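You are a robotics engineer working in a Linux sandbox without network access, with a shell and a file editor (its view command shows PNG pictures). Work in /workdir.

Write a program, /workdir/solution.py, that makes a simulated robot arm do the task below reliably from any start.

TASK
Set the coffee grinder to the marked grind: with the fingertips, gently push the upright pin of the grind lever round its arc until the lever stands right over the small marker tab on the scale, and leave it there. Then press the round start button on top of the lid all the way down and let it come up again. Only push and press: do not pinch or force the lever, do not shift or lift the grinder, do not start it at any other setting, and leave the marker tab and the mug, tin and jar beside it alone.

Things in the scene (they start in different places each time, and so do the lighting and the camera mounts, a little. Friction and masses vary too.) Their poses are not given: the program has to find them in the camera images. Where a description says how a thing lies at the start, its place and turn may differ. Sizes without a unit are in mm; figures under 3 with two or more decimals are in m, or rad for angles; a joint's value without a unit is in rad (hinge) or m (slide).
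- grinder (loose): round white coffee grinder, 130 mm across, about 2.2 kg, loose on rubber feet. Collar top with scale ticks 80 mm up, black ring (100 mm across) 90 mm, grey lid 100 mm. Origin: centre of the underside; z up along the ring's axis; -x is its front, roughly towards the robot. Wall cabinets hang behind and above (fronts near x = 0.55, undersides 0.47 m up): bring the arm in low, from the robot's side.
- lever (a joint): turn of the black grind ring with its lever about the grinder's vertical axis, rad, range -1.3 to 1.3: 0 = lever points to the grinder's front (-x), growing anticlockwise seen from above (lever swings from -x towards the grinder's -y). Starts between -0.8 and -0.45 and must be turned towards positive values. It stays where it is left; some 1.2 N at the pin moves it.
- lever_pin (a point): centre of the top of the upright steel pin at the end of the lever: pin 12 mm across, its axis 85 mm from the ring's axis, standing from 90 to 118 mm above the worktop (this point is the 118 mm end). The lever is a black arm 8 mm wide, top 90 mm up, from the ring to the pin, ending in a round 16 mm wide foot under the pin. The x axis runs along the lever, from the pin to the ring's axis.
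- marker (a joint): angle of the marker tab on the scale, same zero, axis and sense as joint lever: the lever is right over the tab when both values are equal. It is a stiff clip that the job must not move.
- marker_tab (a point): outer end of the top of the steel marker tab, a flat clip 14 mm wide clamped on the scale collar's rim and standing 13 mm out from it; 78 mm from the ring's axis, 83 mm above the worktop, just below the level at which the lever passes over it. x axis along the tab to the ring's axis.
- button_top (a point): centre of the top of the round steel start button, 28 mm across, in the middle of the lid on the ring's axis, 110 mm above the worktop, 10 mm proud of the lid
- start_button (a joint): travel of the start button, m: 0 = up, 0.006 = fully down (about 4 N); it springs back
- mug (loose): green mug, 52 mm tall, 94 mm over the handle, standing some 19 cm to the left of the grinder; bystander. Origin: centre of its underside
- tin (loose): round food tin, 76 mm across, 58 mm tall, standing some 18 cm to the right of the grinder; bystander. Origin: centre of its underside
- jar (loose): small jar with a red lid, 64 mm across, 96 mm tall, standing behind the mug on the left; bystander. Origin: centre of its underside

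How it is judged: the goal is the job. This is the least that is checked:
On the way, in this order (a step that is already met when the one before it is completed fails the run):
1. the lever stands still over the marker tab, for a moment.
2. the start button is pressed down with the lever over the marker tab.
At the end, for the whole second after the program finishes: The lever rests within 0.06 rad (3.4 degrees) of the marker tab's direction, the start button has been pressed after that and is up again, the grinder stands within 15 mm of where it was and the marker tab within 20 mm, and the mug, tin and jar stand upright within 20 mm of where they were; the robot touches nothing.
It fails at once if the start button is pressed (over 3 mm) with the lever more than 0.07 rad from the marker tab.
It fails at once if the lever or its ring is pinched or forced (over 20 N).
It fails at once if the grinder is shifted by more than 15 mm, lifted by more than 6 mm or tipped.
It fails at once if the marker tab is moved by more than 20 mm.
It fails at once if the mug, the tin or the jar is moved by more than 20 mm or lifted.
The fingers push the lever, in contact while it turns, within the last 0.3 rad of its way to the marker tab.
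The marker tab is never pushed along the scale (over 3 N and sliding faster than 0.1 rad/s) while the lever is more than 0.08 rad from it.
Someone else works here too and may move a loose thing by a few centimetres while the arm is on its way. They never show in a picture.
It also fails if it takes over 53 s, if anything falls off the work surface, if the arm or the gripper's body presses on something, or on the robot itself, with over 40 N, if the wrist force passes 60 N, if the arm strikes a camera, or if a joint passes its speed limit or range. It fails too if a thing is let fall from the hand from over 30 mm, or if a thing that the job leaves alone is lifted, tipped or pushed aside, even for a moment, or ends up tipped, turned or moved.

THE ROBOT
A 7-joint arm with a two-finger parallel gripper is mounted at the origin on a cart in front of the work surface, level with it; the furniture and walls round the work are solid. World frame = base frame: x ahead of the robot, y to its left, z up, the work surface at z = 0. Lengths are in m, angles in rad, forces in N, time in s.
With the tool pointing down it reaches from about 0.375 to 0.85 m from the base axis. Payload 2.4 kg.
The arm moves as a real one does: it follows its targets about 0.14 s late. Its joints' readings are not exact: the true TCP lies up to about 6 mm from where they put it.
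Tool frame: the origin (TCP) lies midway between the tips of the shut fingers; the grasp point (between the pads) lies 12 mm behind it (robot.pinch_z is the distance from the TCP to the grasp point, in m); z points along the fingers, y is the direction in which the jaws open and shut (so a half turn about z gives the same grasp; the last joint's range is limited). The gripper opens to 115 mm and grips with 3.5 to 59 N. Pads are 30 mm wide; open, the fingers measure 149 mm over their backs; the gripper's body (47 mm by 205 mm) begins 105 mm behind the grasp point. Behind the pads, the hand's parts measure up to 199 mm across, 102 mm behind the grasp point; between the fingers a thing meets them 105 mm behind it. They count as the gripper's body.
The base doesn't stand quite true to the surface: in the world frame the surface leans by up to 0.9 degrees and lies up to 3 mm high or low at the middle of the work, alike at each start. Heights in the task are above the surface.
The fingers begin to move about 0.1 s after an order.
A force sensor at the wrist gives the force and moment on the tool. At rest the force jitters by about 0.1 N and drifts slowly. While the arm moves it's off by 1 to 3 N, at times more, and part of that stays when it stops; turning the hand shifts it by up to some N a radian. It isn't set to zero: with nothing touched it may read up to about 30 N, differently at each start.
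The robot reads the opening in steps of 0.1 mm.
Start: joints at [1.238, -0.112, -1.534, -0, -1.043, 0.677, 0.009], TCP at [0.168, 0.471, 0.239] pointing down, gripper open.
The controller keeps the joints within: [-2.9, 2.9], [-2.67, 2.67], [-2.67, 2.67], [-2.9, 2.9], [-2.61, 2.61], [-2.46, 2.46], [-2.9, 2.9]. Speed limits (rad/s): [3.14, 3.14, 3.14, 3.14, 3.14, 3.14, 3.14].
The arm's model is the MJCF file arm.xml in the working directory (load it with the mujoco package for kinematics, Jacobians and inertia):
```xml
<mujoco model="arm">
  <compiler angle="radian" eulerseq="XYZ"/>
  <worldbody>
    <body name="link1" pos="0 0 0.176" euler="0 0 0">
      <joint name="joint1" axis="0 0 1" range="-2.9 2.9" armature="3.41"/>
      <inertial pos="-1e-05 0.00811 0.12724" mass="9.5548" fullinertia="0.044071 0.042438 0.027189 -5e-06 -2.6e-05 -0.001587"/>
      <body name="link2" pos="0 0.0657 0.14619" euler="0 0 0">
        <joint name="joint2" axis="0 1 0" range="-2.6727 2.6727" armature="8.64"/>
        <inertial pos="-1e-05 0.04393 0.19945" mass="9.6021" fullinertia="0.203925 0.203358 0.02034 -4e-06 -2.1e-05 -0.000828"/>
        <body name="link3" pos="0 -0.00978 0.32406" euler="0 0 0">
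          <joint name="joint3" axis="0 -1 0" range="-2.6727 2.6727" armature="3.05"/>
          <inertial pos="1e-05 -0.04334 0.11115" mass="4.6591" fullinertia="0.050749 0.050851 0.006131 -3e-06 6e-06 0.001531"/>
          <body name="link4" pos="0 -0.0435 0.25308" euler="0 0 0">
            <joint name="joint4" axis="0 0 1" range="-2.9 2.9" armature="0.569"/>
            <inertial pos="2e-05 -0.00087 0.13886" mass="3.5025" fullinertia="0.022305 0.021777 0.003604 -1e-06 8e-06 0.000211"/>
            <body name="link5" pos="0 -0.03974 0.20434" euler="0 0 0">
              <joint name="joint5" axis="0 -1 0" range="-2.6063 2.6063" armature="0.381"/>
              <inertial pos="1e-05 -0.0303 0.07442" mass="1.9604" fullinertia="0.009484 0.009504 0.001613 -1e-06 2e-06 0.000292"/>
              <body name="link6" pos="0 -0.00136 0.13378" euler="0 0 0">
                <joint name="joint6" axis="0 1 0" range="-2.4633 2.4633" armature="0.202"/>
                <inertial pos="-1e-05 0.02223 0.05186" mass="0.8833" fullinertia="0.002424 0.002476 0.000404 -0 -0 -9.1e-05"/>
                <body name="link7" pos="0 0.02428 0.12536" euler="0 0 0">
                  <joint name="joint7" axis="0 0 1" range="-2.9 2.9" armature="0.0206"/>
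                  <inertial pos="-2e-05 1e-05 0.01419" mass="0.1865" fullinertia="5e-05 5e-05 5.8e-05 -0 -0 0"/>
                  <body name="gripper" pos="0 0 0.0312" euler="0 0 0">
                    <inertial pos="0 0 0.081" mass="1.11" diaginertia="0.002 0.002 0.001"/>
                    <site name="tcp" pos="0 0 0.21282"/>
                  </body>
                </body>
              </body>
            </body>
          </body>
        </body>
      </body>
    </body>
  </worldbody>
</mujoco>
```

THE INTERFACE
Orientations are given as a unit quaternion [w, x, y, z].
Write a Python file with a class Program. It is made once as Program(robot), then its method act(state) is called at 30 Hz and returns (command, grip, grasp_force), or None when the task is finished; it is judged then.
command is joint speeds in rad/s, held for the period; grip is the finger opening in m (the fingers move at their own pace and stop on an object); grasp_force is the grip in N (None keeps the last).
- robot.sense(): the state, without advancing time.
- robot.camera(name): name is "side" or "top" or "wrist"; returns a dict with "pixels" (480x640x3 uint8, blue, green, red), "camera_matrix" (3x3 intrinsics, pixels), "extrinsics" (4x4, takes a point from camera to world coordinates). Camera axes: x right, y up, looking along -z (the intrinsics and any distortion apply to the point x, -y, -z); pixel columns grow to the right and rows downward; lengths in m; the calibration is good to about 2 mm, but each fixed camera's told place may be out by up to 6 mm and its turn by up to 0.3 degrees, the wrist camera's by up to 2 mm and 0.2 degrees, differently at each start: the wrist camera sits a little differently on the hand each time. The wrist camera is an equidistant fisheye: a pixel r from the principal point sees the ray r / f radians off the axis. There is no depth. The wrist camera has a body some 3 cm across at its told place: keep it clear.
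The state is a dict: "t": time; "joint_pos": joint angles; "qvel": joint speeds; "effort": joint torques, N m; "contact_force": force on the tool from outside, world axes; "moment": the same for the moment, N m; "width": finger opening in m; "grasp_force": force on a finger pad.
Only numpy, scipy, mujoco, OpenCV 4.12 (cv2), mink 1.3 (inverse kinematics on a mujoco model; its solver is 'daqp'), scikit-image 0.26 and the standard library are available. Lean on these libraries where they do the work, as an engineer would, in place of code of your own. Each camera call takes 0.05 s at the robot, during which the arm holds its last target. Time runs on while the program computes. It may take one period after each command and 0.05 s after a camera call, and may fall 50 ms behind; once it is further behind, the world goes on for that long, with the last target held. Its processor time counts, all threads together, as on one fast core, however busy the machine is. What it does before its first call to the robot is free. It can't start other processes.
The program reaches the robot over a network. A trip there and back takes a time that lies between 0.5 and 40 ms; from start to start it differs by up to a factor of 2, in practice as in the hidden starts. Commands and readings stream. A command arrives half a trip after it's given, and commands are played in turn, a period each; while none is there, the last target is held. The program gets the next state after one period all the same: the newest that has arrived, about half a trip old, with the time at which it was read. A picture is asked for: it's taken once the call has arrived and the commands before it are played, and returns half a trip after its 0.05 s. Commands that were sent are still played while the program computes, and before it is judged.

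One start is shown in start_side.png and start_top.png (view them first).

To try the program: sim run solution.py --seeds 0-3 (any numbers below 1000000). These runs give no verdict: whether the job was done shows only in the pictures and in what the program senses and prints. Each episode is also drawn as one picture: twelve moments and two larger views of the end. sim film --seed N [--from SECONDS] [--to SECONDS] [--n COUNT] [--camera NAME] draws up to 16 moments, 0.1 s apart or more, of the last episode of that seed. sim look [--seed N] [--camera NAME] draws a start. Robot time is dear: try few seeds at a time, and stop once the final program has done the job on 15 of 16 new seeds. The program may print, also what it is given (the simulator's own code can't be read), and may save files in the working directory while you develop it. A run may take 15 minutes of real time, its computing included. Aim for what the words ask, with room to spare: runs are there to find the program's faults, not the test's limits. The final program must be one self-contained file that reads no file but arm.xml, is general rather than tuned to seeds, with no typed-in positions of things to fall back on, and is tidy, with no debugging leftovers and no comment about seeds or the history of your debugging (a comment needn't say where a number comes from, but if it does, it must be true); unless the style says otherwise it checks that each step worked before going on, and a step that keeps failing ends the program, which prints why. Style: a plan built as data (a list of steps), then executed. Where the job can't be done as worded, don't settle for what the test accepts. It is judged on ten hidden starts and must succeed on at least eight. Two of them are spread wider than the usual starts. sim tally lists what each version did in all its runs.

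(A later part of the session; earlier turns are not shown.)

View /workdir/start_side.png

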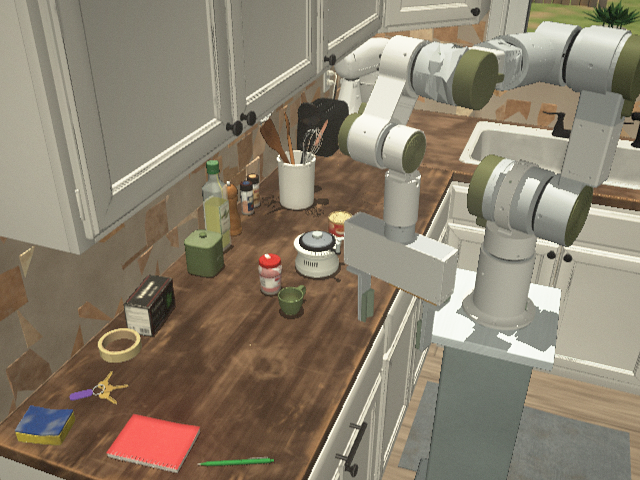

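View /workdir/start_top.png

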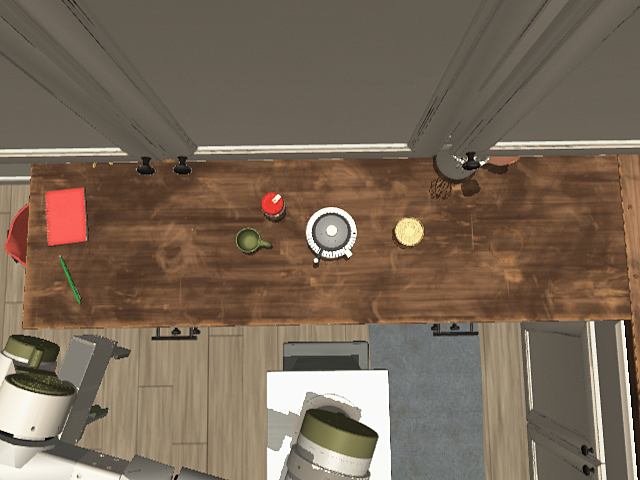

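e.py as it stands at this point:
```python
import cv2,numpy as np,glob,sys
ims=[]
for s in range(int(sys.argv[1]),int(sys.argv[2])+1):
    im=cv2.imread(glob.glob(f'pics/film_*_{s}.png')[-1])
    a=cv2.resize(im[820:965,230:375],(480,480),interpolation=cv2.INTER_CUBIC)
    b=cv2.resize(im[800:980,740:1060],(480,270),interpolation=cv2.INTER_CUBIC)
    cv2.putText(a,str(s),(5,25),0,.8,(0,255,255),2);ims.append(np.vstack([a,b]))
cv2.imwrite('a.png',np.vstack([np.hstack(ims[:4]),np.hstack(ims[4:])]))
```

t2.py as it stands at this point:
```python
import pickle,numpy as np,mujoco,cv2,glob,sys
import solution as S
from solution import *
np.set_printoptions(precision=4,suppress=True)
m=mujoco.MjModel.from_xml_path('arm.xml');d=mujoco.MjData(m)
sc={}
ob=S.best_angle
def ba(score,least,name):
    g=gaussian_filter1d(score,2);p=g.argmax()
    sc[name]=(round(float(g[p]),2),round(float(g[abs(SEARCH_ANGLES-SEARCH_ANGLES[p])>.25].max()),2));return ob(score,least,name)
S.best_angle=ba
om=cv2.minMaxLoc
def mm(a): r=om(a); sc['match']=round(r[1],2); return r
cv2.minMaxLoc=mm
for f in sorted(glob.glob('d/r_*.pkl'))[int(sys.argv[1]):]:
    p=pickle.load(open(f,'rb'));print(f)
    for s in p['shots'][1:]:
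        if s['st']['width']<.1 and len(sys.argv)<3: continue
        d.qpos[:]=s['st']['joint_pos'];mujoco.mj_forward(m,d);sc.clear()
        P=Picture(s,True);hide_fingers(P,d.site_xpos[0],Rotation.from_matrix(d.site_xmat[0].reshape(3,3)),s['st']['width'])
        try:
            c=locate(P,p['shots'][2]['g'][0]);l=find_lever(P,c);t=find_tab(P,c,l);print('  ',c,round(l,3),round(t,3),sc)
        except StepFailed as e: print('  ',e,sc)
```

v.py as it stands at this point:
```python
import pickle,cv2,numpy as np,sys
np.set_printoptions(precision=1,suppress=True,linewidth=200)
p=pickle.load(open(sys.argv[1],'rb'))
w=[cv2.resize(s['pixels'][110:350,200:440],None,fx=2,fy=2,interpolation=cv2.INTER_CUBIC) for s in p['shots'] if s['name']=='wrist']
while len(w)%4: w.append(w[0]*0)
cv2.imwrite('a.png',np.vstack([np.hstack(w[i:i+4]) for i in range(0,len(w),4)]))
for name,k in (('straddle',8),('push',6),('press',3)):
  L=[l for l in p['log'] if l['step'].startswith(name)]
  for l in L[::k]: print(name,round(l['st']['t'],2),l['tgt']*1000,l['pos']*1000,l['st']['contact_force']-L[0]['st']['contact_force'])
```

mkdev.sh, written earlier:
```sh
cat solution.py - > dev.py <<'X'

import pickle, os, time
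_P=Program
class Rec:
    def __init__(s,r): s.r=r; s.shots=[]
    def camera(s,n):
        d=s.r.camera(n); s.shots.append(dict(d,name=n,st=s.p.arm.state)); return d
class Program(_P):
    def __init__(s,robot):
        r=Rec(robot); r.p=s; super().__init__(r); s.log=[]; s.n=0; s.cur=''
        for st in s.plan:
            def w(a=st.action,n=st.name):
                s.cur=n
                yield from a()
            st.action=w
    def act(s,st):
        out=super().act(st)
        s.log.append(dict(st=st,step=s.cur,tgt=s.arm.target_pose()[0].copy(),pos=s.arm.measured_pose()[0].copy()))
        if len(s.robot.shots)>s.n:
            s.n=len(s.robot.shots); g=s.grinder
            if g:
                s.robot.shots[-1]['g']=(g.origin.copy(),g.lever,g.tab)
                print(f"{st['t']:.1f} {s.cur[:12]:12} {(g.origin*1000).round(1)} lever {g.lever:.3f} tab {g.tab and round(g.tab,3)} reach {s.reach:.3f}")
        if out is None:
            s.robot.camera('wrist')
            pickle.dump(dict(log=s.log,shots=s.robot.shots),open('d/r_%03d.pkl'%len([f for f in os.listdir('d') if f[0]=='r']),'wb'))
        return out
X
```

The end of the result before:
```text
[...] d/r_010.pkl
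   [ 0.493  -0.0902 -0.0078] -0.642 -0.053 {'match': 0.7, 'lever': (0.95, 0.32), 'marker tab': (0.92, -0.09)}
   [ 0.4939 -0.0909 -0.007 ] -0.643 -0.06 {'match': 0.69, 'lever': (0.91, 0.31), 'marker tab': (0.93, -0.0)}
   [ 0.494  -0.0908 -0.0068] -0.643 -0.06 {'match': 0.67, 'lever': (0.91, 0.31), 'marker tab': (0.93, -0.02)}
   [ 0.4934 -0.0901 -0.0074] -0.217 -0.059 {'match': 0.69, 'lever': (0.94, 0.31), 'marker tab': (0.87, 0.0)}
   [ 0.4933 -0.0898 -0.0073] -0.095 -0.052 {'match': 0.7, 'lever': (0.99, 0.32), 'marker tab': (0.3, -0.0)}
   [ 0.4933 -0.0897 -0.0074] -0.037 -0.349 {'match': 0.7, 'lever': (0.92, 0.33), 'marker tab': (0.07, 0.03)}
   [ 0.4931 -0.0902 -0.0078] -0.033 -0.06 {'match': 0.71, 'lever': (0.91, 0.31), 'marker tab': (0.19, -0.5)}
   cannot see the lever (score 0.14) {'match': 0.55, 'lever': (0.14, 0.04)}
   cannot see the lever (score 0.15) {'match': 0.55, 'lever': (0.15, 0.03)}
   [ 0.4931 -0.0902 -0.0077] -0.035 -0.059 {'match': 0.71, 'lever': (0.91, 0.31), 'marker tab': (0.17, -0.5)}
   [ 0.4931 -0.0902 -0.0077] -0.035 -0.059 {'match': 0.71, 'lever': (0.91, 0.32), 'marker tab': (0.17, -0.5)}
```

```bash
cd /workdir; sim run solution.py --seeds 200-207 | grep -v 'drawn\|printed'; python3 e.py 200 207
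```

View /workdir/a.png

```text
seed 200: ran (25.94 s)
  peaks (forces smoothed over 0.04 s; joint_speed as a share of its limit): {'wrist_N': 9.34, 'joint_speed': 0.43}
    Done: lever 0.007 rad from the tab, button pressed and released.
seed 201: ran (25.82 s)
  peaks (forces smoothed over 0.04 s; joint_speed as a share of its limit): {'wrist_N': 9.78, 'joint_speed': 0.43}
    Done: lever 0.011 rad from the tab, button pressed and released.
seed 202: ran (26.17 s)
  peaks (forces smoothed over 0.04 s; joint_speed as a share of its limit): {'wrist_N': 9.62, 'joint_speed': 0.46}
    Done: lever 0.003 rad from the tab, button pressed and released.
seed 203: ran (27.42 s)
  peaks (forces smoothed over 0.04 s; joint_speed as a share of its limit): {'wrist_N': 9.72, 'joint_speed': 0.5}
    Done: lever 0.004 rad from the tab, button pressed and released.
seed 204: ran (24.99 s)
  peaks (forces smoothed over 0.04 s; joint_speed as a share of its limit): {'wrist_N': 9.63, 'joint_speed': 0.34}
    Done: lever 0.001 rad from the tab, button pressed and released.
seed 205: ran (25.53 s)
  peaks (forces smoothed over 0.04 s; joint_speed as a share of its limit): {'wrist_N': 9.97, 'joint_speed': 0.46}
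    Done: lever 0.005 rad from the tab, button pressed and released.
seed 206: ran (25.15 s)
  peaks (forces smoothed over 0.04 s; joint_speed as a share of its limit): {'wrist_N': 9.68, 'joint_speed': 0.45}
    Done: lever 0.002 rad from the tab, button pressed and released.
seed 207: ran (25.77 s)
  peaks (forces smoothed over 0.04 s; joint_speed as a share of its limit): {'wrist_N': 9.72, 'joint_speed': 0.43}
    Done: lever 0.004 rad from the tab, button pressed and released.
8 run
```

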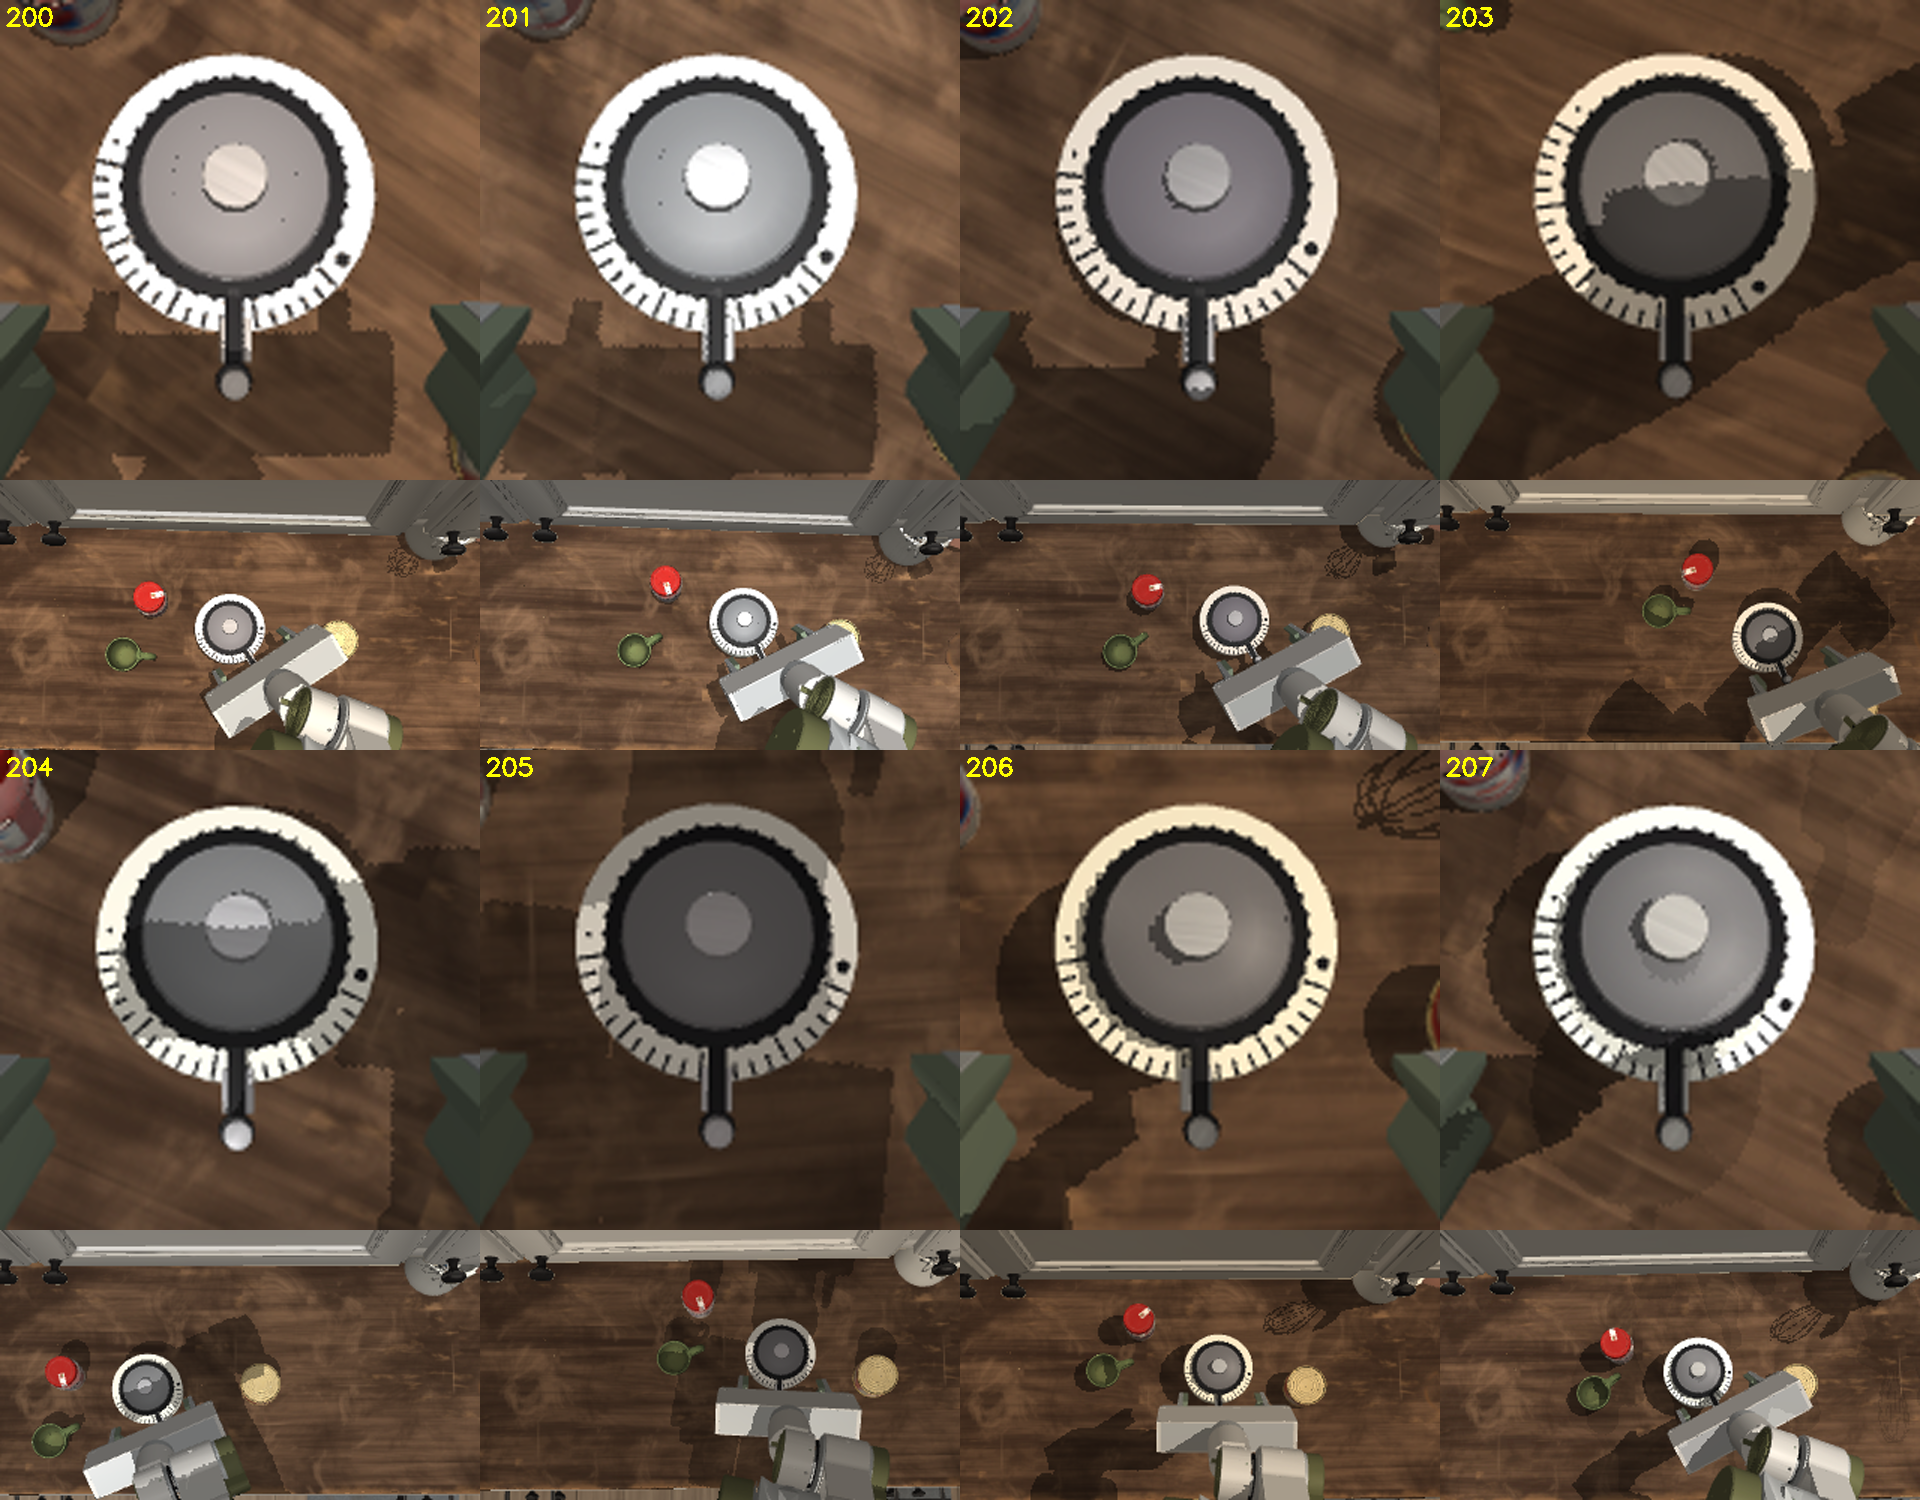

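```bash
cd /workdir; sh mkdev.sh; sim run dev.py --seeds 206; python3 t2.py 11 all; python3 v.py d/r_011.pkl >/dev/null
```

View /workdir/a.png

```text
seed 206: ran (25.21 s)
  peaks (forces smoothed over 0.04 s; joint_speed as a share of its limit): {'wrist_N': 9.68, 'joint_speed': 0.45}
  printed:
    0.1 survey the s [514. -34.   0.] lever 0.000 tab None reach 0.000
    3.5 straddle the [514.4 -36.2  -8.2] lever -0.607 tab -0.006 reach -0.707
    5.3 straddle the [515.2 -36.8  -7.3] lever -0.604 tab -0.006 reach -0.704
    6.8 push the lev [515.3 -36.6  -7.1] lever -0.603 tab -0.006 reach -0.188
    9.4 push the lev [514.8 -35.6  -8. ] lever -0.181 tab -0.006 reach -0.043
    10.7 push the lev [514.7 -35.2  -8.1] lever -0.041 tab -0.006 reach -0.017
    11.6 push the lev [514.7 -35.1  -8.1] lever -0.020 tab -0.006 reach -0.006
    12.5 let go of th [514.7 -35.1  -8.1] lever -0.010 tab -0.006 reach -0.006
    15.1 aim at the b [514.4 -36.   -8.1] lever -0.008 tab -0.006 reach -0.006
    16.5 aim at the b [514.  -36.2  -7.3] lever -0.008 tab -0.006 reach -0.006
    17.5 press the bu [514.  -36.1  -7.2] lever -0.008 tab -0.006 reach -0.006
    Done: lever 0.002 rad from the tab, button pressed and released.
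    23.8 withdraw and [514.4 -36.   -8.2] lever -0.008 tab -0.006 reach -0.006
seed 206 drawn, picture: /workdir/pics/film_34_206.png
1 run
d/r_011.pkl
   [ 0.5144 -0.0362 -0.0082] -0.607 -0.006 {'match': 0.73, 'lever': (0.97, 0.29), 'marker tab': (0.6, -0.06)}
   [ 0.5152 -0.0368 -0.0074] -0.604 -0.009 {'match': 0.69, 'lever': (0.96, 0.33), 'marker tab': (0.92, -0.0)}
   [ 0.5153 -0.0366 -0.0071] -0.603 -0.009 {'match': 0.66, 'lever': (0.96, 0.37), 'marker tab': (0.92, -0.01)}
   [ 0.5148 -0.0356 -0.008 ] -0.181 -0.011 {'match': 0.68, 'lever': (0.97, 0.31), 'marker tab': (0.92, 0.0)}
   [ 0.5147 -0.0352 -0.0081] -0.041 -0.003 {'match': 0.69, 'lever': (0.98, 0.32), 'marker tab': (0.26, -0.02)}
   [ 0.5146 -0.0351 -0.0081] -0.02 -0.004 {'match': 0.69, 'lever': (0.98, 0.32), 'marker tab': (0.14, -0.01)}
   [ 0.5146 -0.0351 -0.0081] -0.01 -0.002 {'match': 0.69, 'lever': (0.97, 0.32), 'marker tab': (0.11, -0.02)}
   [ 0.5144 -0.036  -0.008 ] -0.007 -0.011 {'match': 0.74, 'lever': (0.96, 0.29), 'marker tab': (0.11, -0.5)}
   cannot see the lever (score 0.41) {'match': 0.57, 'lever': (0.41, 0.04)}
   cannot see the lever (score 0.32) {'match': 0.56, 'lever': (0.32, 0.06)}
   [ 0.5144 -0.036  -0.0082] -0.008 -0.011 {'match': 0.75, 'lever': (0.95, 0.31), 'marker tab': (0.13, -0.5)}
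   [ 0.5144 -0.036  -0.0081] -0.009 -0.012 {'match': 0.75, 'lever': (0.96, 0.3), 'marker tab': (0.12, -0.5)}
```

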